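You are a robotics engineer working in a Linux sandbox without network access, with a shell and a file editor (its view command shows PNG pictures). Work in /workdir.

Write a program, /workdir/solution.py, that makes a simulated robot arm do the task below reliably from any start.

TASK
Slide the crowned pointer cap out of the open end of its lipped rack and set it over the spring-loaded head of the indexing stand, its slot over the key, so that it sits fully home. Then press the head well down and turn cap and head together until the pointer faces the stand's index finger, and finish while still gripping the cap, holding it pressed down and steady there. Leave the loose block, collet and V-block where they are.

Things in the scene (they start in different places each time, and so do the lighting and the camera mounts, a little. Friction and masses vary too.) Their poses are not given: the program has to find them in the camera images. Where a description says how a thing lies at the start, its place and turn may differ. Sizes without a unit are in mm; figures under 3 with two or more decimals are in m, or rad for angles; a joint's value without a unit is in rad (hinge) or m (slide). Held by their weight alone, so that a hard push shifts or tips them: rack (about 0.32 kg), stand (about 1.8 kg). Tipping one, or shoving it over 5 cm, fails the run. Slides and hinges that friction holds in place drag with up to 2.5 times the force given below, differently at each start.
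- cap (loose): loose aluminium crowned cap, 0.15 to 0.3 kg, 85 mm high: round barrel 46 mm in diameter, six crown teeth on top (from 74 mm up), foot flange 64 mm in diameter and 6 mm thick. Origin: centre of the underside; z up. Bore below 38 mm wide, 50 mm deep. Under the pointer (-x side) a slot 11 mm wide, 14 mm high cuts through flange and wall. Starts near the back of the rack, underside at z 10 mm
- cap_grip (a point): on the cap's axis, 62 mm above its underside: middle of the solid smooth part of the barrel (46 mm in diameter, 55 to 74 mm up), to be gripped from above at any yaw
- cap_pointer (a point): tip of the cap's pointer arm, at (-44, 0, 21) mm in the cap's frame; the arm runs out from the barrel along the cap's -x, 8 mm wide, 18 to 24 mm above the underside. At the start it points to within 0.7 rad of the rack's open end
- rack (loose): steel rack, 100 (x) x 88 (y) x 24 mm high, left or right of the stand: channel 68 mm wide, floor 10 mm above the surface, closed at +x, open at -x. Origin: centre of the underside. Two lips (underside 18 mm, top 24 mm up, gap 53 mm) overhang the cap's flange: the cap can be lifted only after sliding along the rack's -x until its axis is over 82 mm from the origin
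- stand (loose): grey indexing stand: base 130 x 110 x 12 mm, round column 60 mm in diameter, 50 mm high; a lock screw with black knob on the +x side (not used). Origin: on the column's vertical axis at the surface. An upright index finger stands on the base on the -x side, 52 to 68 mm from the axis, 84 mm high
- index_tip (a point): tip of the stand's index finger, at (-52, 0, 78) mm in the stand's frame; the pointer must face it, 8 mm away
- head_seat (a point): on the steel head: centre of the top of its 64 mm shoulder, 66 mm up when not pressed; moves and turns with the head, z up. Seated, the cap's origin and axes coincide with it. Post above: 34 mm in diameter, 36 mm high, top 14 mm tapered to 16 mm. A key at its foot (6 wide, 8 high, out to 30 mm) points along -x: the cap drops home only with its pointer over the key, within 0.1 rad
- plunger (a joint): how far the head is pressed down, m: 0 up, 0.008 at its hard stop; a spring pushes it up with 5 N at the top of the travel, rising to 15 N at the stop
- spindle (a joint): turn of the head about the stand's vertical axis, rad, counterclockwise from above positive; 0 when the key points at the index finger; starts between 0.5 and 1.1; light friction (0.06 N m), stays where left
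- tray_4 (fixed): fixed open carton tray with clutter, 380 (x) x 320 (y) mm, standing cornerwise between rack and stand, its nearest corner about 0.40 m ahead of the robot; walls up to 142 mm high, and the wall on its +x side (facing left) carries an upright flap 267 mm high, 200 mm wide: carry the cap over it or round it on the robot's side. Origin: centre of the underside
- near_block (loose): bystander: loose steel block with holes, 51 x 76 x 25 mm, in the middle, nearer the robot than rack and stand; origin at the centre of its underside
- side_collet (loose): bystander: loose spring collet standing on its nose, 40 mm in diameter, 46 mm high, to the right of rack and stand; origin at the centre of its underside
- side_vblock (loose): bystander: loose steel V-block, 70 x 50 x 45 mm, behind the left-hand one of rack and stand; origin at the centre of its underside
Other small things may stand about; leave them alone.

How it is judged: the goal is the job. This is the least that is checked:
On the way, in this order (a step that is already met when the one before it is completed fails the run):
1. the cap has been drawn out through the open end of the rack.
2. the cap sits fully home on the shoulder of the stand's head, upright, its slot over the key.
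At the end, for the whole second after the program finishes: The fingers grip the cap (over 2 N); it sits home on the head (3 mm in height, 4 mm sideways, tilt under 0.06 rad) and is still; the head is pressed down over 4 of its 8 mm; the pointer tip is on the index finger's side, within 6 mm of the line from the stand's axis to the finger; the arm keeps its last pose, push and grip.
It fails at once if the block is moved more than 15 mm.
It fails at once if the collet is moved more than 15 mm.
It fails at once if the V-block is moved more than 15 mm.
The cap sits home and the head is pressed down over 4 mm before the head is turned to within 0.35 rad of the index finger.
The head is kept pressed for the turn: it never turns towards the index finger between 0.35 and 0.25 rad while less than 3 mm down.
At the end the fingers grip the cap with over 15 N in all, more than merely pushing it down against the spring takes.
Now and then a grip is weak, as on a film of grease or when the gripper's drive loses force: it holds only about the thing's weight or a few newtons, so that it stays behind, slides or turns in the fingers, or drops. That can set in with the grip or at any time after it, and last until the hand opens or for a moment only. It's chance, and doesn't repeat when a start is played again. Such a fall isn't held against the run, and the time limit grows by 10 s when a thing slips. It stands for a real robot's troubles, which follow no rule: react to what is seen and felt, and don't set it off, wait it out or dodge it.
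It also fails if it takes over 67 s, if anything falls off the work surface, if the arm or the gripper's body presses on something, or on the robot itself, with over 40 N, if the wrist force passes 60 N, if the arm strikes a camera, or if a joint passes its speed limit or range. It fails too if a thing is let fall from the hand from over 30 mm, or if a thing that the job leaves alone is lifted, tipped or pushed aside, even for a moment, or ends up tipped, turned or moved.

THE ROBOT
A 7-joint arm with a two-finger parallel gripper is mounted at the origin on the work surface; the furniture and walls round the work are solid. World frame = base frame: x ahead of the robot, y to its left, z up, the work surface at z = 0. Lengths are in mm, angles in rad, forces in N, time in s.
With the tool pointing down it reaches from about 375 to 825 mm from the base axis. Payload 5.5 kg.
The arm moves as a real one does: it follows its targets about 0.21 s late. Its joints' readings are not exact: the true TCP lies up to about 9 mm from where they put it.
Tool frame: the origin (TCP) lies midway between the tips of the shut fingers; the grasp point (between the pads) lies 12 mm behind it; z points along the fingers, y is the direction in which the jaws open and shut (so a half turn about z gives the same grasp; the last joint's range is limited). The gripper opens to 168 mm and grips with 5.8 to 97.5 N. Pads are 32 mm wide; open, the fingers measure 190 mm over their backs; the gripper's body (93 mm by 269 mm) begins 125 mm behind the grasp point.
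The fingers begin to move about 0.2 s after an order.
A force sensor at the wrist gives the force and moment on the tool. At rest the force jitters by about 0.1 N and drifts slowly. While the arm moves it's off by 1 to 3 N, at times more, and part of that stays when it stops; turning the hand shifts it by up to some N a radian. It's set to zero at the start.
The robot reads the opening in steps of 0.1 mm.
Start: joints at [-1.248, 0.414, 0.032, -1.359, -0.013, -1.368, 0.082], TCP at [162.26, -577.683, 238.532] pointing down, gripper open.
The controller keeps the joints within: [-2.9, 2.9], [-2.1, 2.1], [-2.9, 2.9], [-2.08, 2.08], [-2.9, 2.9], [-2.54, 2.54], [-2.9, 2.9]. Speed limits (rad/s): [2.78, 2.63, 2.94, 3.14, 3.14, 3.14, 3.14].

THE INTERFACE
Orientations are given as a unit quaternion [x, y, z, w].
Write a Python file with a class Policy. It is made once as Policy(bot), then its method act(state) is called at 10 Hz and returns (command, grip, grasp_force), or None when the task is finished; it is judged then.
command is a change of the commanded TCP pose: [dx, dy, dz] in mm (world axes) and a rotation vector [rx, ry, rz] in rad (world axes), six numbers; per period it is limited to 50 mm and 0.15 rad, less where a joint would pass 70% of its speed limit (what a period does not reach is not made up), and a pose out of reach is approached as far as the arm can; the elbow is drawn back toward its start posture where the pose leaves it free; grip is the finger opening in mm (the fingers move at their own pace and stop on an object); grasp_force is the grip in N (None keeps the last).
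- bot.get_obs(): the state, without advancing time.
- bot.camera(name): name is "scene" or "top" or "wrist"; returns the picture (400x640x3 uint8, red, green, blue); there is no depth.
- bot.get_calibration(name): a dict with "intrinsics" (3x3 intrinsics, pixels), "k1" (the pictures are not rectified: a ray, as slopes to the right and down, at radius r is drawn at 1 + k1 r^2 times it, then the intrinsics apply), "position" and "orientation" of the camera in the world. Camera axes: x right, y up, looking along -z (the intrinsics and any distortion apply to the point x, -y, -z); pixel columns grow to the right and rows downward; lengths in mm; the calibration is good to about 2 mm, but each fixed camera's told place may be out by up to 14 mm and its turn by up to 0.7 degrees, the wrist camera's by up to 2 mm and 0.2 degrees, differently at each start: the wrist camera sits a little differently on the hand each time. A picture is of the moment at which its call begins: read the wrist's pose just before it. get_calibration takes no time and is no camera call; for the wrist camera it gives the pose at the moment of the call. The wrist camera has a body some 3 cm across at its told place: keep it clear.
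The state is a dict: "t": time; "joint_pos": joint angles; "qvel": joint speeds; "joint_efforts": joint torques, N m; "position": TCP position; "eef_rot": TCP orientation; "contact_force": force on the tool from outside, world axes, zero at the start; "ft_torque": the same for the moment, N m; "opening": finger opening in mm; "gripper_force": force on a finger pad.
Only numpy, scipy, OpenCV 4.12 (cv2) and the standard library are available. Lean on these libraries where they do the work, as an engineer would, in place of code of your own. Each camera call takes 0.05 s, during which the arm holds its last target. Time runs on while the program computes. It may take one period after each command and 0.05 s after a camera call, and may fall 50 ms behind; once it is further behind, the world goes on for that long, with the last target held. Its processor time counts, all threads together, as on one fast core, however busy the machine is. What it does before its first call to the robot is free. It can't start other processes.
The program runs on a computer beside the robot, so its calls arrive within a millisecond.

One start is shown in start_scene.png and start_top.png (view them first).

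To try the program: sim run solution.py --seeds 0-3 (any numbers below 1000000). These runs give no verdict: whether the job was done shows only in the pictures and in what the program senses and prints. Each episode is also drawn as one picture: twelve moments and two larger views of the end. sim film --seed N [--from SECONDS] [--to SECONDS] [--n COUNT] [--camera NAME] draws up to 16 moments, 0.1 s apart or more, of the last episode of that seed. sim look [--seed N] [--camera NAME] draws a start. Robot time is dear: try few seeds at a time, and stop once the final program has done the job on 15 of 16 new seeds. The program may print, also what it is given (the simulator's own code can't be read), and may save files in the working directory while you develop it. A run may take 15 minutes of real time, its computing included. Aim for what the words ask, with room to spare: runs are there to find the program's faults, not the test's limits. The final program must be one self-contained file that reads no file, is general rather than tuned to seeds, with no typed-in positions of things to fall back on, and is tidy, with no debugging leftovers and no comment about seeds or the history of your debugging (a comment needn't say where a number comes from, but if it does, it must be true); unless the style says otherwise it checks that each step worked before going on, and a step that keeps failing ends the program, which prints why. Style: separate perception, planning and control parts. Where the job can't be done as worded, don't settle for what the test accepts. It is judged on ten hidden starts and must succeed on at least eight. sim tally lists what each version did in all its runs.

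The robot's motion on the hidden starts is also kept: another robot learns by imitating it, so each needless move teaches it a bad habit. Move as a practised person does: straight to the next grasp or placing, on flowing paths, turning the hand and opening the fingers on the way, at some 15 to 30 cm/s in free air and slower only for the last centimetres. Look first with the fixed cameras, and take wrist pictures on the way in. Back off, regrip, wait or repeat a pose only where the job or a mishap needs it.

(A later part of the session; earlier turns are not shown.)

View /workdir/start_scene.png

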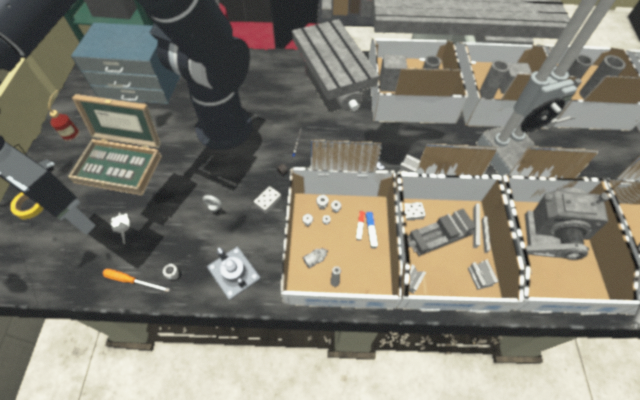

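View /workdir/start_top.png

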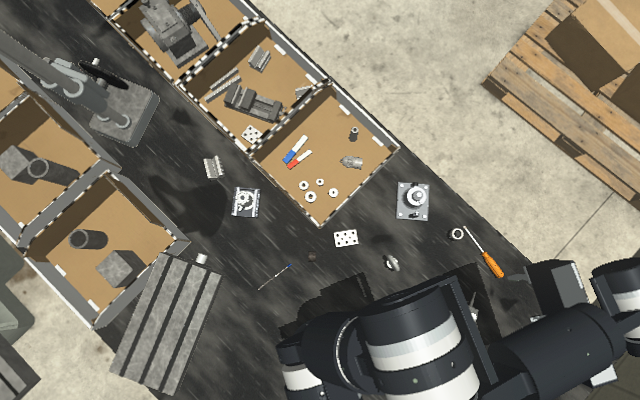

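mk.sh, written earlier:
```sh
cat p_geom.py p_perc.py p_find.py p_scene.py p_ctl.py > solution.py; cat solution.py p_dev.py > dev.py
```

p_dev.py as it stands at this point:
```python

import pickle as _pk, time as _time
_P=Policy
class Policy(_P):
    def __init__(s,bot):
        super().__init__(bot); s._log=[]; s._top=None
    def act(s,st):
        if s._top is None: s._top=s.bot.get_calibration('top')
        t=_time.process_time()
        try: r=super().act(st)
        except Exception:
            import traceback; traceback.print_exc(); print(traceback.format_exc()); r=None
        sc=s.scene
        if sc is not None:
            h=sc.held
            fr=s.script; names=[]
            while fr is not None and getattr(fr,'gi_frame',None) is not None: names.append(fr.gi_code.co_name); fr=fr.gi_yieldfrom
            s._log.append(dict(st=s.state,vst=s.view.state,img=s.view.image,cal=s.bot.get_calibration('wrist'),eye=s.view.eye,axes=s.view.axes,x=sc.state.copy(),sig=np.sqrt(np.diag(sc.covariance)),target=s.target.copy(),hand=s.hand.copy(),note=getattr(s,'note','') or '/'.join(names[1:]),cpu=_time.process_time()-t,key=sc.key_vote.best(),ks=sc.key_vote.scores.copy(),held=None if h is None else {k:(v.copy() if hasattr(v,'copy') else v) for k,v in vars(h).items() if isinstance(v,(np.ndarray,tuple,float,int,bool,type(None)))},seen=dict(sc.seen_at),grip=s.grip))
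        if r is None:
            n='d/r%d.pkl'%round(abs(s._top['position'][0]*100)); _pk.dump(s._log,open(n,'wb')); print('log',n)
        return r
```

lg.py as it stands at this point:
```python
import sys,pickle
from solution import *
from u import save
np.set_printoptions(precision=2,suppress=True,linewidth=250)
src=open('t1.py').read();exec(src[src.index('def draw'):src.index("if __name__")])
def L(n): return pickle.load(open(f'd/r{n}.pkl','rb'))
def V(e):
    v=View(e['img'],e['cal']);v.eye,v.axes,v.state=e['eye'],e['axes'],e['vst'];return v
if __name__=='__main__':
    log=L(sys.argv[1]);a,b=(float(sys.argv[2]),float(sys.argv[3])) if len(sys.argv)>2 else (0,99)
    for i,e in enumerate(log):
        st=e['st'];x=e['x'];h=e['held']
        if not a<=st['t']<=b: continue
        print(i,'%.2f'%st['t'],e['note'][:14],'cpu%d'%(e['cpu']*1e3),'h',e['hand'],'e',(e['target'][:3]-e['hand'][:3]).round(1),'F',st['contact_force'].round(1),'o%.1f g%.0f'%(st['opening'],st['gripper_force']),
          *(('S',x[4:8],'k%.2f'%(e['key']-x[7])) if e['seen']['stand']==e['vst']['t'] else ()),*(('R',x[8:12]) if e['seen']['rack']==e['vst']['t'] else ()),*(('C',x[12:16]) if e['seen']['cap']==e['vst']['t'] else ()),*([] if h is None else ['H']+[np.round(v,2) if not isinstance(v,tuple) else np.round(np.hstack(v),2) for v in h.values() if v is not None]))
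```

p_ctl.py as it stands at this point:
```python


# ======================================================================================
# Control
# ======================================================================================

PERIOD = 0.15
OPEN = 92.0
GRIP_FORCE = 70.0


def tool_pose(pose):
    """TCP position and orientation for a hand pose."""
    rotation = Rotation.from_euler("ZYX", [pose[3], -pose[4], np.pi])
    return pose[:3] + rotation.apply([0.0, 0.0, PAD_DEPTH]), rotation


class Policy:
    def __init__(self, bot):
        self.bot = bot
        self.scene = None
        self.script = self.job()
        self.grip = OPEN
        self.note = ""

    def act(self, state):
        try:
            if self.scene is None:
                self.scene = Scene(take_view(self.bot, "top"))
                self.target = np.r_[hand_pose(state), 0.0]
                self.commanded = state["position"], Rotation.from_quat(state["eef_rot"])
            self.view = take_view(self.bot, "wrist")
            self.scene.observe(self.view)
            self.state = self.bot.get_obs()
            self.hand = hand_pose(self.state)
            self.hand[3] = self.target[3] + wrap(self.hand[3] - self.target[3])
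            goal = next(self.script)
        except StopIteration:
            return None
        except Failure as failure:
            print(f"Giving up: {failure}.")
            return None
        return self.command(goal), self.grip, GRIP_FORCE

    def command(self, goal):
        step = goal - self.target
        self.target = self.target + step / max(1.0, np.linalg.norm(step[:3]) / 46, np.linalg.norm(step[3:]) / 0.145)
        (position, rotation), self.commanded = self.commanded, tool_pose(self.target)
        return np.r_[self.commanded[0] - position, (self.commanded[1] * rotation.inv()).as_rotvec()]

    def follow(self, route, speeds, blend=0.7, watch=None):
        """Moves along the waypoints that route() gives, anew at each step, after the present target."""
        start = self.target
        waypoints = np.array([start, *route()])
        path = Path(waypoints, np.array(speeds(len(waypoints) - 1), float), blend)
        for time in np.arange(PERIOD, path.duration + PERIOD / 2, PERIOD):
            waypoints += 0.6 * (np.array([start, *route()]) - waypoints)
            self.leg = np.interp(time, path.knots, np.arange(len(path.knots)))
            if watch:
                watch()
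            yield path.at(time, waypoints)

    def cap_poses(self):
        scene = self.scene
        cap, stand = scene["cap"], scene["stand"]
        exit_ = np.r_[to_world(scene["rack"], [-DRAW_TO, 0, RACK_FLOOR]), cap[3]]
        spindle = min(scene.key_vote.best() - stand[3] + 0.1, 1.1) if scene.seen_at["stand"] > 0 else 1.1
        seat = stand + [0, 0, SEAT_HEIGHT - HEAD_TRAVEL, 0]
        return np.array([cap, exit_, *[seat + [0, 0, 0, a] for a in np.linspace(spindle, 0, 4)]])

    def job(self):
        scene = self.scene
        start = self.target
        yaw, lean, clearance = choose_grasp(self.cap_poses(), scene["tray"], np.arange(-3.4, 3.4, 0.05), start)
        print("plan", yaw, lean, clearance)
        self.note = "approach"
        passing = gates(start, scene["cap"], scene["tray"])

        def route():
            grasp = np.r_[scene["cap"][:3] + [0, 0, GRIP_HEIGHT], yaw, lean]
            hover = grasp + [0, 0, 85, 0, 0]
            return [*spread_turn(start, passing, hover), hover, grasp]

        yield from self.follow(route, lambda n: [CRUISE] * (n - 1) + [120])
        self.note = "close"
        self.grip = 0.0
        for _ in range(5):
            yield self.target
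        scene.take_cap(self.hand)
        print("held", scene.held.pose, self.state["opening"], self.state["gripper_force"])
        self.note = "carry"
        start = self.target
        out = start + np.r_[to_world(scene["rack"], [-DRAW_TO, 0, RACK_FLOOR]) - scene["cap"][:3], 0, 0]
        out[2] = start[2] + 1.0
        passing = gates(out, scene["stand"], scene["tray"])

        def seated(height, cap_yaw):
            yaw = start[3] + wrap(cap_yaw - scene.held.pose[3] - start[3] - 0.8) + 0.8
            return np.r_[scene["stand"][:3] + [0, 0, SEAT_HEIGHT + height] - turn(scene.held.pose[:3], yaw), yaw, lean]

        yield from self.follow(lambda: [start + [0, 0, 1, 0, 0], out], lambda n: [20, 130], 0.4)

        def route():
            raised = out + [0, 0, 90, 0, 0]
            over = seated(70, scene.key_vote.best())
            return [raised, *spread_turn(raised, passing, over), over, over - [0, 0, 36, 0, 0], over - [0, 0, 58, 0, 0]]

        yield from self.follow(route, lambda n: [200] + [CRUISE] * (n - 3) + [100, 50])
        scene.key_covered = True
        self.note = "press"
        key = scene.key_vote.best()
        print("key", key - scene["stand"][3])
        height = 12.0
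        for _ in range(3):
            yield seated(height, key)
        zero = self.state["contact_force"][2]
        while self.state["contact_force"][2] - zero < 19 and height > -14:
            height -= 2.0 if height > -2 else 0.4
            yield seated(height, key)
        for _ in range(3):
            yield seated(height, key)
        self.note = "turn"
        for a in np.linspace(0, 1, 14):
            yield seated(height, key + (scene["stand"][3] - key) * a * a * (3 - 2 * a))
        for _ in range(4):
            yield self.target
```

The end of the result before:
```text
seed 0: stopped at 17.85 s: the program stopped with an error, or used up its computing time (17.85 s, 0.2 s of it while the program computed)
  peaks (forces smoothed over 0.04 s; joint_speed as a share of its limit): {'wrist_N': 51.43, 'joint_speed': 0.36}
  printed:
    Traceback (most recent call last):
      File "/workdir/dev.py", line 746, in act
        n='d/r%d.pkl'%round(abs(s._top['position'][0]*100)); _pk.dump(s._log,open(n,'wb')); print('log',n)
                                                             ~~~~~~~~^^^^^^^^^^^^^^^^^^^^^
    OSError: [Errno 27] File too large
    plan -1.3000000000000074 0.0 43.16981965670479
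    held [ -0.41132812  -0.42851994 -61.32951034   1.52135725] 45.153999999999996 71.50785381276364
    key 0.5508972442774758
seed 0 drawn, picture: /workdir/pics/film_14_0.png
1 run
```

```bash
cd /workdir; ls -la d/r*; rm d/r*; python3 - <<'E'
s=open('p_dev.py').read()
s=s.replace("        if r is None:\n","        if r is None:\n            for e in s._log: e['img']=cv2.imencode('.jpg',cv2.cvtColor(e['img'][:295],cv2.COLOR_RGB2GRAY),[1,98])[1]\n")
open('p_dev.py','w').write(s)
s=open('lg.py').read()
s=s.replace("View(e['img'],","View(cv2.imdecode(e['img'],1),")
open('lg.py','w').write(s)
E
sh mk.sh
```

View /workdir/pics/film_14_0.png

```text
-rw-r--r-- 1 agent agent 67108864 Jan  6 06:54 d/r34082.pkl
```

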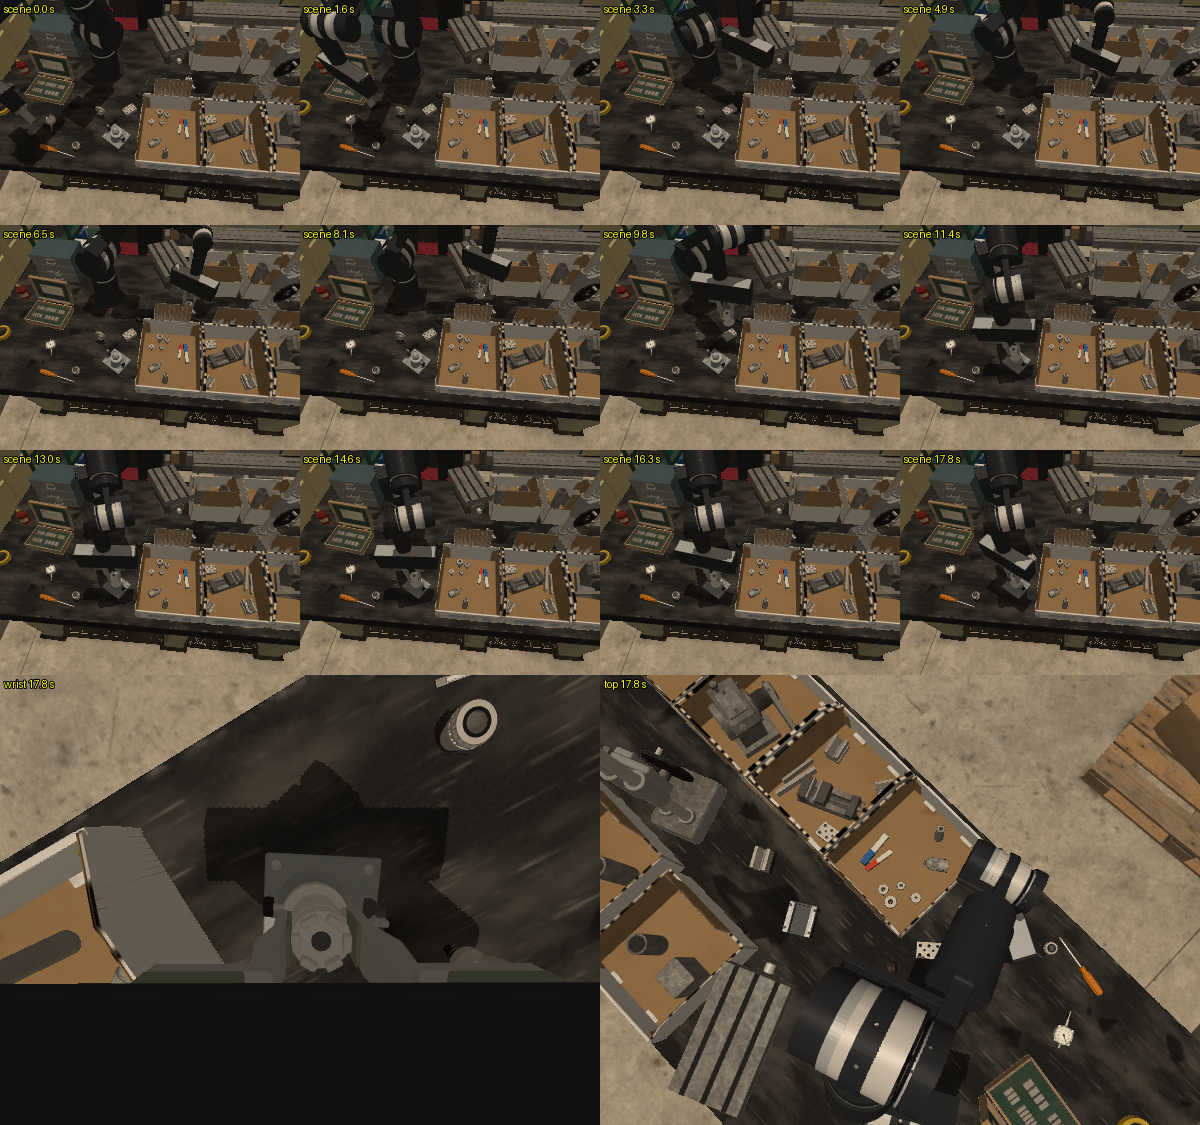

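```bash
cd /workdir; sed -i 's/zero < 19 and/zero < 14 and/' p_ctl.py; sh mk.sh; sim run dev.py --seeds 1; python3 lg.py 33070
```

```text
seed 1: ran (18.06 s, 0.31 s of it while the program computed)
  peaks (forces smoothed over 0.04 s; joint_speed as a share of its limit): {'wrist_N': 43.78, 'joint_speed': 0.34}
  printed:
    plan -1.2500000000000075 0.15000000000000002 13.42202693746313
    held [-5.76111133e-02  5.20558560e-01 -6.12853850e+01  1.24855591e+00] 45.261 69.97499667671946
    key 0.9916365375172723
    log d/r33070.pkl
seed 1 drawn, picture: /workdir/pics/film_15_1.png
1 run
0 0.25 approach cpu255 h [ 162.23 -577.41  250.01   -1.3 ] e [ 0.5  0.4 -0.1] F [-0.   0.  -0.1] o167.7 g0
1 0.47 approach cpu5 h [ 162.24 -577.44  250.23   -1.3 ] e [ 6.5  5.2 -1.9] F [0.1 0.2 0.2] o167.7 g0
2 0.62 approach cpu5 h [ 162.78 -577.57  251.3    -1.3 ] e [22.6 18.6 -7.2] F [-0.9 -0.   0.2] o154.2 g0
3 0.78 approach cpu4 h [ 169.27 -573.46  249.46   -1.3 ] e [ 46.5  38.6 -13.1] F [-1.3 -0.7 -1. ] o122.4 g0
4 0.93 approach cpu5 h [ 185.61 -560.16  244.46   -1.3 ] e [ 62.1  50.7 -16.2] F [-2.8 -1.6 -0.6] o95.0 g0
5 1.07 approach cpu5 h [ 213.02 -538.54  238.06   -1.29] e [ 66.7  54.6 -18. ] F [-2.2 -0.1  1.1] o92.1 g0
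6 1.23 approach cpu5 h [ 242.98 -514.26  230.94   -1.29] e [ 66.7  54.1 -18.5] F [-1.8 -0.3  0.7] o92.0 g0
7 1.38 approach cpu8 h [ 272.76 -489.71  223.25   -1.29] e [ 71.1  56.8 -19.5] F [0.3 0.8 1.3] o92.0 g0
8 1.52 approach cpu8 h [ 303.82 -465.32  215.39   -1.28] e [ 69.9  56.2 -19.2] F [-0.9 -0.6  1.1] o92.0 g0
9 1.68 approach cpu9 h [ 336.33 -439.34  207.02   -1.28] e [ 69.5  55.7 -19. ] F [-2.4  0.9  0.9] o92.0 g0
10 1.82 approach cpu9 h [ 367.41 -414.71  199.25   -1.28] e [ 72.6  58.3 -20. ] F [-0.1  0.9  2. ] o92.0 g0
11 1.98 approach cpu11 h [ 399.51 -390.06  193.33   -1.27] e [ 70.4  57.4 -21.6] F [-1.2  0.5  1.3] o92.0 g0
12 2.12 approach cpu9 h [ 432.86 -363.93  186.02   -1.27] e [ 67.3  55.3 -23. ] F [-1.3  2.4  0.7] o92.0 g0
13 2.27 approach cpu9 h [ 463.26 -338.93  177.43   -1.26] e [ 69.8  37.5 -26.4] F [1.6 0.5 2.3] o92.0 g0 R [ 550.96 -302.5     0.43    0.23]
14 2.42 approach cpu16 h [ 491.39 -315.63  167.22   -1.26] e [ 55.9  15.9 -31.3] F [-1.7  1.   0.7] o92.0 g0 R [ 551.31 -302.57    0.75    0.23] C [ 552.29 -301.96   10.75   -0.02]
15 2.58 approach cpu14 h [ 522.62 -304.33  156.23   -1.25] e [ 28.1   3.7 -37.6] F [1.2 3.  0.7] o92.0 g0 R [ 551.31 -302.37    0.82    0.23] C [ 552.4  -301.69   10.82   -0.01]
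16 2.73 approach cpu14 h [ 540.76 -300.7   139.85   -1.25] e [ 11.   -0.4 -37.7] F [ 1.2 -0.7  2.1] o92.0 g0 R [ 551.34 -302.16    0.77    0.23] C [ 552.43 -301.37   10.77   -0.  ]
17 2.88 approach cpu12 h [ 550.02 -299.26  122.38   -1.25] e [  2.2  -1.9 -36.3] F [0.  2.2 0.1] o92.0 g0 R [ 551.26 -302.      0.77    0.23] C [ 552.45 -301.16   10.78   -0.  ]
18 3.02 approach cpu6 h [ 553.13 -302.04  107.23   -1.25] e [ -0.8   0.9 -31.5] F [ 0.4 -0.3  1.1] o92.0 g0 R [ 551.12 -301.95    0.79    0.23]
19 3.17 approach cpu6 h [ 552.01 -301.86   90.76   -1.25] e [  0.3   0.8 -18.7] F [0.1 0.2 0.2] o92.0 g0 R [ 551.06 -301.78    0.83    0.23]
20 3.33 approach cpu7 h [ 552.02 -301.41   79.31   -1.25] e [ 0.3  0.4 -7.5] F [-0.3  1.1 -0.4] o92.0 g0 R [ 551.02 -301.65    0.81    0.23]
21 3.48 close cpu7 h [ 552.24 -302.03   74.56   -1.25] e [ 0.1  1.  -2.8] F [0.3 0.8 0.3] o92.0 g0 R [ 550.98 -301.56    0.78    0.23]
22 3.62 close cpu7 h [ 552.28 -302.01   73.34   -1.25] e [ 0.1  1.  -1.5] F [0.4 0.7 0.1] o92.0 g0 R [ 550.97 -301.51    0.8     0.23]
23 3.77 close cpu7 h [ 551.55 -301.34   72.42   -1.25] e [ 0.8  0.3 -0.6] F [0.2 1.  0.2] o78.4 g0 R [ 550.93 -301.49    0.72    0.23]
24 3.92 close cpu7 h [ 550.45 -300.81   71.47   -1.25] e [ 1.9 -0.2  0.3] F [-2.8  0.7 -0.7] o46.8 g0 R [ 550.94 -301.48    0.66    0.23]
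25 4.08 close cpu7 h [ 551.14 -300.84   71.61   -1.25] e [ 1.2 -0.2  0.2] F [ 0.   1.  -1.9] o45.3 g70 R [ 550.94 -301.48    0.65    0.23]
26 4.22 carry cpu8 h [ 551.81 -301.04   71.93   -1.25] e [ 0.3 -0.   0. ] F [ 0.2  0.6 -2. ] o45.3 g70 R [ 550.93 -301.46    0.64    0.23] H [ -0.06   0.52 -61.29   1.25]
27 4.38 carry cpu7 h [ 552.06 -301.18   72.17   -1.25] e [-6.4 -1.4  0.5] F [ 0.1  0.8 -1.7] o45.3 g70 R [ 550.93 -301.45    0.63    0.24] H [ -0.06   0.52 -61.29   1.25]
28 4.53 carry cpu7 h [ 551.93 -301.54   72.36   -1.25] e [-22.   -4.9   0.5] F [ 0.8  1.2 -1.8] o45.3 g70 R [ 550.92 -301.43    0.62    0.24] H [ -0.06   0.52 -61.29   1.25]
29 4.67 carry cpu7 h [ 547.45 -302.95   71.45   -1.25] e [-37.4  -8.3   1.4] F [ 3.8  0.1 10.8] o45.3 g70 R [ 550.91 -301.46    0.57    0.24] H [ -0.06   0.52 -61.29   1.25]
30 4.83 carry cpu7 h [ 533.15 -303.92   71.77   -1.24] e [-41.8 -11.9   1. ] F [ 1.4  1.9 -2.4] o45.3 g70 R [ 550.95 -301.46    0.58    0.24] H [ -0.06   0.52 -61.29   1.25]
31 4.97 carry cpu7 h [ 513.81 -309.65   73.08   -1.25] e [-39.8 -10.4  -0.3] F [ 0.2  0.1 -0.7] o45.3 g70 R [ 551.07 -301.43    0.65    0.24] H [ -0.06   0.52 -61.29   1.25]
32 5.12 carry cpu8 h [ 494.82 -315.38   73.68   -1.25] e [-28.   -6.4  -0.9] F [ 1.2  0.1 -2.9] o45.3 g70 R [ 550.86 -301.44    0.55    0.23] H [ -0.06   0.52 -61.29   1.25]
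33 5.28 carry cpu7 h [ 478.11 -319.61   73.67   -1.25] e [-11.7  -2.3  -0.9] F [-0.1  0.1 -3.9] o45.3 g70 R [ 550.87 -301.54    0.58    0.23] H [ -0.06   0.52 -61.29   1.25]
34 5.42 carry cpu9 h [ 469.67 -321.8    73.79   -1.25] e [-3.3 -0.1 -0.5] F [-0.5  0.3 -3.8] o45.3 g70 R [ 550.55 -302.48    0.55    0.23] H [ -0.06   0.52 -61.29   1.25]
35 5.58 carry cpu8 h [ 467.25 -322.61   73.45   -1.25] e [-0.9  0.7  5.3] F [ 0.7  1.  -3.4] o45.3 g70 R [ 550.7  -303.12    0.59    0.23] H [ -0.06   0.52 -61.29   1.25]
36 5.72 carry cpu8 h [ 465.92 -323.73   73.85   -1.25] e [ 0.4  1.8 20.1] F [-0.1  0.5 -2.3] o45.7 g26 R [ 550.76 -303.73    0.69    0.22] H [ -0.06   0.52 -61.29   1.25]
37 5.88 carry cpu8 h [ 464.02 -322.37   77.96   -1.25] e [ 2.2  0.9 43.7] F [-0.6  1.2 -5.2] o45.2 g70 R [ 550.85 -304.15    0.64    0.22] H [ -0.06   0.52 -61.29   1.25]
38 6.03 carry cpu8 h [ 465.03 -321.85   93.08   -1.25] e [-1.4  6.6 55. ] F [ 0.3  0.6 -4.7] o45.2 g70 R [ 550.45 -304.6     0.69    0.22] H [ -0.06   0.52 -61.29   1.25]
39 6.17 carry cpu8 h [ 466.19 -321.5   117.68   -1.25] e [-10.7  26.   50.8] F [ 0.2 -0.1 -2.3] o45.2 g70 R [ 550.61 -305.41    0.74    0.22] H [ -0.06   0.52 -61.29   1.25]
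40 6.33 carry cpu7 h [ 464.15 -315.68  143.18   -1.24] e [-21.   50.1  39.2] F [ 0.1 -1.6 -3.1] o45.2 g70 R [ 550.44 -306.34    0.79    0.21] H [ -0.06   0.52 -61.29   1.25]
41 6.47 carry cpu8 h [ 460.32 -299.77  166.45   -1.21] e [-33.1  73.1  29.7] F [ 2.2 -2.  -2.2] o45.2 g70 R [ 550.87 -307.19    0.72    0.21] H [ -0.06   0.52 -61.29   1.25]
42 6.62 carry cpu10 h [ 448.21 -271.3   182.24   -1.18] e [-35.1  78.7  25.9] F [ 2.1 -1.1 -2.7] o45.2 g70 R [ 551.08 -307.36    0.87    0.21] H [ -0.06   0.52 -61.29   1.25]
43 6.78 carry cpu10 h [ 432.56 -236.05  196.37   -1.13] e [-34.5  80.1  24.6] F [-0.9  0.7 -2.8] o45.2 g70 R [ 550.78 -307.45    1.11    0.21] H [ -0.06   0.52 -61.29   1.25]
44 6.92 carry cpu10 h [ 418.58 -200.29  209.4    -1.08] e [-36.4  83.4  25.1] F [-1.5  0.8 -2. ] o45.2 g70 R [ 548.94 -307.8     1.32    0.2 ] H [ -0.06   0.52 -61.29   1.25]
45 7.08 carry cpu10 h [ 403.73 -163.25  221.92   -1.02] e [-33.7  81.1  22.6] F [ 1.4  0.6 -0. ] o45.2 g70 R [ 541.53 -309.17    1.42    0.2 ] H [ -0.06   0.52 -61.29   1.25]
46 7.22 carry cpu10 h [ 389.03 -124.94  234.91   -0.97] e [-26.9  81.5  14.9] F [ 0.1 -0.4 -3.8] o45.2 g70 R [ 539.56 -309.28    1.61    0.19] H [ -0.06   0.52 -61.29   1.25]
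47 7.38 carry cpu9 h [376.95 -88.65 245.46  -0.92] e [-17.2  88.2   3.6] F [-0.9 -0.2 -1.1] o45.2 g70 R [ 538.96 -309.12    1.74    0.19] H [ -0.06   0.52 -61.29   1.25]
48 7.53 carry cpu9 h [369.05 -49.97 251.39  -0.86] e [-6.8 89.5 -5.6] F [-1.  -1.6 -1.9] o45.2 g70 R [ 539.14 -309.2     1.68    0.19] H [ -0.06   0.52 -61.29   1.25]
49 7.67 carry cpu10 h [366.23  -6.45 252.27  -0.8 ] e [  6.7  83.1 -10.6] F [ 0.8 -1.  -2.3] o45.2 g70 R [ 539.27 -308.76    1.68    0.18] H [ -0.06   0.52 -61.29   1.25]
50 7.83 carry cpu10 h [365.22  31.05 250.03  -0.74] e [ 26.   77.2 -13.2] F [-1.8  3.   0.9] o45.2 g70 R [ 539.42 -308.3     1.63    0.18] H [ -0.06   0.52 -61.29   1.25]
51 7.97 carry cpu9 h [370.91  66.49 245.48  -0.69] e [ 44.1  74.1 -14.3] F [-0.9  2.9 -0.6] o45.2 g70 H [ -0.06   0.52 -61.29   1.25]
52 8.12 carry cpu10 h [388.69  99.57 241.05  -0.64] e [ 51.3  76.1 -15.7] F [ 0.8  1.8 -1.7] o45.2 g70 S [555.74 335.51   1.88  -0.08] k1.06 H [ -0.06   0.52 -61.29   1.25]
53 8.28 carry cpu10 h [410.49 131.53 235.43  -0.59] e [ 56.   81.2 -16.6] F [-1.   1.9 -1.1] o45.2 g70 S [556.37 337.02   1.93  -0.08] k0.99 H [ -0.06   0.52 -61.29   1.25]
54 8.43 carry cpu10 h [435.13 165.63 229.99  -0.54] e [ 56.6  82.1 -16.8] F [ 0.6  1.6 -1. ] o45.2 g70 S [556.54 337.6    1.99  -0.08] k0.99 H [ -0.06   0.52 -61.29   1.25]
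55 8.57 carry cpu11 h [461.44 202.01 223.96  -0.51] e [ 55.   80.1 -16.2] F [ 1.3  2.8 -2.8] o45.2 g70 S [556.56 337.93   2.    -0.08] k0.99 H [ -0.06   0.52 -61.29   1.25]
56 8.72 carry cpu10 h [488.49 238.92 218.05  -0.47] e [ 48.5  71.9 -16.1] F [ 1.   2.2 -2.5] o45.2 g70 S [556.34 338.01   2.03  -0.08] k0.99 H [ -0.06   0.52 -61.29   1.25]
57 8.88 carry cpu12 h [513.15 273.3  212.41  -0.43] e [ 37.9  57.  -19.8] F [ 0.5  2.  -1.8] o45.2 g70 S [556.29 337.95   2.02  -0.08] k0.99 H [ -0.06   0.52 -61.29   1.25]
58 9.03 carry cpu11 h [533.99 302.69 205.71  -0.39] e [ 21.6  34.1 -25.6] F [ 0.8  2.7 -2.2] o45.2 g70 S [555.87 337.86   2.05  -0.08] k0.99 H [ -0.06   0.52 -61.29   1.25]
59 9.18 carry cpu11 h [547.94 322.72 196.16  -0.36] e [  7.7  14.6 -29.5] F [ 2.8  5.3 -1.1] o45.2 g70 S [555.61 337.74   2.08  -0.08] k0.99 H [ -0.06   0.52 -61.29   1.25]
60 9.32 carry cpu11 h [552.03 332.62 182.89  -0.34] e [  3.4   4.6 -25.9] F [ 1.3  3.8 -1.6] o45.2 g70 S [555.44 337.66   2.1   -0.08] k0.99 H [ -0.06   0.52 -61.29   1.25]
61 9.47 carry cpu14 h [555.38 338.94 172.19  -0.34] e [ -0.1  -1.8 -22.7] F [ 1.2  4.3 -1.5] o45.2 g70 S [555.33 337.62   2.09  -0.08] k0.99 H [ -0.06   0.52 -61.29   1.25]
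62 9.62 carry cpu10 h [555.85 337.1  161.4   -0.34] e [ -0.7   0.  -17.2] F [ 0.9  2.7 -1.1] o45.2 g70 S [555.23 337.63   2.09  -0.08] k0.99 H [ -0.06   0.52 -61.29   1.25]
63 9.78 carry cpu10 h [555.96 336.55 152.83  -0.34] e [ -0.9   0.6 -11.1] F [ 0.8  3.2 -1.2] o45.2 g70 S [555.14 337.64   2.07  -0.08] k0.99 H [ -0.06   0.52 -61.29   1.25]
64 9.93 carry cpu6 h [555.93 336.39 146.87  -0.34] e [-0.9  0.7 -5.5] F [ 0.9  3.6 -2.2] o45.2 g70 H [ -0.06   0.52 -61.29   1.25]
65 10.07 press cpu11 h [555.45 336.61 143.56  -0.34] e [-0.5  0.6 -2.2] F [ 1.6  3.5 -1.7] o45.2 g70 S [555.04 337.68   2.04  -0.08] k0.99 H [ -0.06   0.52 -61.29   1.25]
66 10.22 press cpu10 h [554.87 336.45 142.13  -0.34] e [ 0.   0.8 -0.8] F [ 1.5  3.4 -1.5] o45.2 g70 S [555.01 337.73   2.01  -0.08] k0.99 H [ -0.06   0.52 -61.29   1.25]
67 10.38 press cpu8 h [553.9  335.89 141.11  -0.34] e [0.9 1.3 0.2] F [ 1.5  3.5 -1.5] o45.2 g70 S [554.94 337.71   2.    -0.08] k0.99 H [ -0.06   0.52 -61.29   1.25]
68 10.53 press cpu7 h [553.6  335.79 140.77  -0.34] e [ 1.2  1.4 -1.5] F [ 1.2  3.2 -1.8] o45.2 g70 S [554.93 337.72   1.97  -0.08] k0.99 H [ -0.06   0.52 -61.29   1.25]
69 10.68 press cpu7 h [554.53 336.62 141.24  -0.34] e [ 0.3  0.6 -4. ] F [ 1.1  3.4 -1.5] o45.2 g70 S [554.91 337.72   1.95  -0.08] k0.99 H [ -0.06   0.52 -61.29   1.25]
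70 10.82 press cpu7 h [554.66 336.76 139.86  -0.34] e [ 0.1  0.4 -4.6] F [ 0.9  4.  -1.4] o45.2 g70 S [554.87 337.72   1.95  -0.08] k0.99 H [ -0.06   0.52 -61.29   1.25]
71 10.97 press cpu9 h [554.69 336.83 137.91  -0.34] e [ 0.   0.4 -4.7] F [ 1.4  3.5 -1.3] o45.2 g70 S [554.85 337.71   1.94  -0.08] k0.99 H [ -0.06   0.52 -61.29   1.25]
72 11.12 press cpu8 h [554.86 337.   136.11  -0.34] e [-0.1  0.2 -4.9] F [ 1.3  3.7 -1.9] o45.2 g70 S [554.85 337.73   1.91  -0.08] k0.99 H [ -0.06   0.52 -61.29   1.25]
73 11.28 press cpu8 h [555.08 337.19 134.34  -0.34] e [-0.4  0.  -5.2] F [ 1.2  3.7 -1.6] o45.2 g70 S [554.83 337.72   1.9   -0.08] k0.99 H [ -0.06   0.52 -61.29   1.25]
74 11.43 press cpu8 h [555.31 337.39 132.54  -0.34] e [-0.6 -0.2 -5.4] F [ 1.3  3.5 -2. ] o45.2 g70 S [554.81 337.72   1.89  -0.08] k0.99 H [ -0.06   0.52 -61.29   1.25]
75 11.57 press cpu8 h [555.57 337.54 130.79  -0.34] e [-0.9 -0.3 -4. ] F [0.5 3.1 2.3] o45.2 g70 S [554.79 337.71   1.88  -0.08] k0.99 H [ -0.06   0.52 -61.29   1.25]
76 11.72 press cpu8 h [555.72 337.54 129.28  -0.34] e [-1.1 -0.3 -2.9] F [-0.1  2.3  3.7] o45.2 g70 S [554.76 337.73   1.87  -0.08] k0.99 H [ -0.06   0.52 -61.29   1.25]
77 11.88 press cpu8 h [555.58 337.55 128.26  -0.34] e [-1.  -0.3 -2.3] F [0.8 3.3 5.1] o45.2 g70 S [554.75 337.72   1.86  -0.08] k0.99 H [ -0.06   0.52 -61.29   1.25]
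78 12.03 press cpu8 h [555.3  337.43 127.45  -0.34] e [-0.7 -0.2 -1.9] F [2.7 4.1 5.9] o45.2 g70 S [554.72 337.71   1.85  -0.08] k0.99 H [ -0.06   0.52 -61.29   1.25]
79 12.18 press cpu8 h [554.85 337.07 126.65  -0.34] e [-0.3  0.1 -1.5] F [2.2 4.6 6.9] o45.2 g70 S [554.71 337.72   1.84  -0.08] k0.99 H [ -0.06   0.52 -61.29   1.25]
80 12.32 press cpu7 h [554.46 336.74 125.92  -0.34] e [ 0.1  0.5 -1.2] F [2.7 4.5 7.8] o45.2 g70 S [554.69 337.71   1.83  -0.08] k0.99 H [ -0.06   0.52 -61.29   1.25]
81 12.47 press cpu8 h [554.08 336.42 125.21  -0.34] e [ 0.5  0.8 -0.9] F [2.4 4.8 8.8] o45.2 g70 S [554.67 337.72   1.83  -0.08] k0.99 H [ -0.06   0.52 -61.29   1.25]
82 12.62 press cpu7 h [553.72 336.12 124.53  -0.34] e [ 0.8  1.1 -0.6] F [2.5 4.9 9.6] o45.2 g70 S [554.68 337.72   1.8   -0.08] k0.99 H [ -0.06   0.52 -61.29   1.25]
83 12.78 press cpu7 h [553.73 336.1  124.18  -0.34] e [ 0.8  1.1 -0.7] F [ 2.1  4.8 10.3] o45.2 g70 S [554.67 337.73   1.78  -0.08] k0.99 H [ -0.06   0.52 -61.29   1.25]
84 12.93 press cpu7 h [553.73 336.1  123.79  -0.34] e [ 0.8  1.1 -0.7] F [ 2.4  4.7 10.7] o45.2 g70 S [554.67 337.72   1.76  -0.08] k0.99 H [ -0.06   0.52 -61.29   1.25]
85 13.07 press cpu8 h [553.74 336.1  123.41  -0.34] e [ 0.8  1.1 -0.8] F [ 2.   4.9 11.1] o45.2 g70 S [554.67 337.73   1.74  -0.08] k0.99 H [ -0.06   0.52 -61.29   1.25]
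86 13.22 press cpu9 h [553.76 336.1  123.02  -0.34] e [ 0.8  1.1 -0.8] F [ 2.   4.5 11.4] o45.2 g70 S [554.67 337.73   1.73  -0.08] k0.99 H [ -0.06   0.52 -61.29   1.25]
87 13.38 press cpu8 h [553.77 336.1  122.64  -0.34] e [ 0.8  1.1 -0.8] F [ 1.9  4.8 12. ] o45.2 g70 S [554.66 337.74   1.71  -0.08] k0.99 H [ -0.06   0.52 -61.29   1.25]
88 13.53 press cpu7 h [553.89 336.08 122.53  -0.34] e [ 0.7  1.1 -0.7] F [ 0.3  4.3 17.7] o45.2 g70 S [554.66 337.73   1.7   -0.08] k0.99 H [ -0.06   0.52 -61.29   1.25]
89 13.68 press cpu9 h [553.97 336.07 122.48  -0.34] e [ 0.6  1.1 -0.7] F [-0.7  3.9 21.3] o45.2 g70 S [554.64 337.73   1.7   -0.08] k0.99 H [ -0.06   0.52 -61.29   1.25]
90 13.82 press cpu8 h [553.99 336.06 122.47  -0.34] e [ 0.5  1.1 -0.7] F [-0.9  4.  21.8] o45.2 g70 S [554.63 337.72   1.69  -0.08] k0.99 H [ -0.06   0.52 -61.29   1.25]
91 13.97 turn cpu8 h [553.99 336.06 122.47  -0.34] e [ 0.5  1.1 -0.7] F [-0.8  3.9 22.1] o45.2 g70 S [554.63 337.71   1.69  -0.08] k0.99 H [ -0.06   0.52 -61.29   1.25]
92 14.12 turn cpu10 h [553.99 336.05 122.47  -0.34] e [ 0.5  1.1 -0.7] F [-0.9  4.  22.2] o45.2 g70 S [554.62 337.71   1.68  -0.08] k0.99 H [ -0.06   0.52 -61.29   1.25]
93 14.28 turn cpu9 h [554.06 336.09 122.47  -0.34] e [ 0.4  1.1 -0.7] F [-2.3  2.5 22.4] o45.2 g70 S [554.62 337.7    1.67  -0.08] k0.99 H [ -0.06   0.52 -61.29   1.25]
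94 14.43 turn cpu12 h [555.   336.67 122.5   -0.36] e [-0.6  0.5 -0.8] F [-1.3  1.3 19.2] o45.2 g70 S [554.61 337.7    1.66  -0.08] k0.99 H [ -0.06   0.52 -61.29   1.25]
95 14.57 turn cpu10 h [555.83 337.39 122.52  -0.4 ] e [-1.4 -0.1 -0.8] F [ 0.3  3.4 16.7] o45.2 g70 S [554.61 337.71   1.65  -0.08] k0.99 H [ -0.06   0.52 -61.29   1.25]
96 14.72 turn cpu9 h [555.94 337.41 122.49  -0.46] e [-1.5 -0.1 -0.8] F [ 1.   2.1 16.8] o45.2 g70 S [554.67 337.72   1.65  -0.08] k0.99 H [ -0.06   0.52 -61.29   1.25]
97 14.88 turn cpu9 h [556.04 337.44 122.47  -0.55] e [-1.6 -0.1 -0.7] F [ 2.7  1.2 16.3] o45.2 g70 S [554.8  337.77   1.65  -0.08] k0.99 H [ -0.06   0.52 -61.29   1.25]
98 15.03 turn cpu8 h [556.28 337.46 122.43  -0.65] e [-1.6 -0.  -0.7] F [ 3.3  0.4 15.2] o45.2 g70 S [555.01 337.83   1.64  -0.08] k0.99 H [ -0.06   0.52 -61.29   1.25]
99 15.18 turn cpu9 h [556.53 337.46 122.37  -0.75] e [-1.7  0.1 -0.6] F [ 3.8  0.6 14.2] o45.2 g70 S [555.22 337.9    1.65  -0.08] k0.99 H [ -0.06   0.52 -61.29   1.25]
100 15.32 turn cpu10 h [556.83 337.4  122.32  -0.87] e [-1.8  0.3 -0.6] F [ 4.3 -0.  13.9] o45.2 g70 S [555.46 337.94   1.66  -0.08] k0.99 H [ -0.06   0.52 -61.29   1.25]
101 15.47 turn cpu9 h [557.13 337.3  122.25  -0.98] e [-1.9  0.4 -0.5] F [ 4.3 -1.1 15.6] o45.2 g70 S [555.71 337.94   1.68  -0.08] k0.99 H [ -0.06   0.52 -61.29   1.25]
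102 15.62 turn cpu9 h [557.41 337.16 122.19  -1.08] e [-1.9  0.5 -0.4] F [ 3.2 -1.1 15.2] o45.2 g70 S [555.96 337.86   1.69  -0.08] k0.99 H [ -0.06   0.52 -61.29   1.25]
103 15.78 turn cpu10 h [557.68 337.01 122.13  -1.17] e [-2.   0.6 -0.3] F [ 3.7 -1.4 14.5] o45.2 g70 S [556.18 337.79   1.7   -0.08] k0.99 H [ -0.06   0.52 -61.29   1.25]
104 15.93 turn cpu8 h [557.88 336.9  122.08  -1.24] e [-1.8  0.4 -0.4] F [ 3.7 -2.2 16.3] o45.2 g70 S [556.57 337.49   1.61  -0.08] k0.99 H [ -0.06   0.52 -61.29   1.25]
105 16.07 turn cpu10 h [557.8  337.08 122.05  -1.29] e [-1.7  0.2 -0.4] F [ 3.7 -5.4 15.5] o45.2 g70 S [556.81 337.31   1.53  -0.08] k0.99 H [ -0.06   0.52 -61.29   1.25]
106 16.23 turn cpu9 h [557.4  337.47 122.08  -1.31] e [-1.3 -0.2 -0.4] F [ 2.8 -3.1 12.8] o45.2 g70 S [556.83 337.35   1.51  -0.08] k0.99 H [ -0.06   0.52 -61.29   1.25]
107 16.38 turn cpu9 h [557.38 336.86 122.06  -1.32] e [-1.3  0.5 -0.4] F [ 2.1 -1.  14.9] o45.2 g70 S [556.81 337.41   1.5   -0.08] k0.99 H [ -0.06   0.52 -61.29   1.25]
108 16.52 turn cpu9 h [557.39 337.02 121.86  -1.33] e [-1.3  0.3 -0.2] F [ 2.  -2.4 29.8] o45.2 g70 S [556.81 337.45   1.48  -0.08] k0.99 H [ -0.06   0.52 -61.29   1.25]
109 16.68 turn cpu11 h [557.53 336.92 121.66  -1.33] e [-1.5  0.4  0. ] F [-0.3 -1.4 44.9] o45.2 g70 S [556.82 337.47   1.46  -0.08] k0.99 H [ -0.06   0.52 -61.29   1.25]
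```

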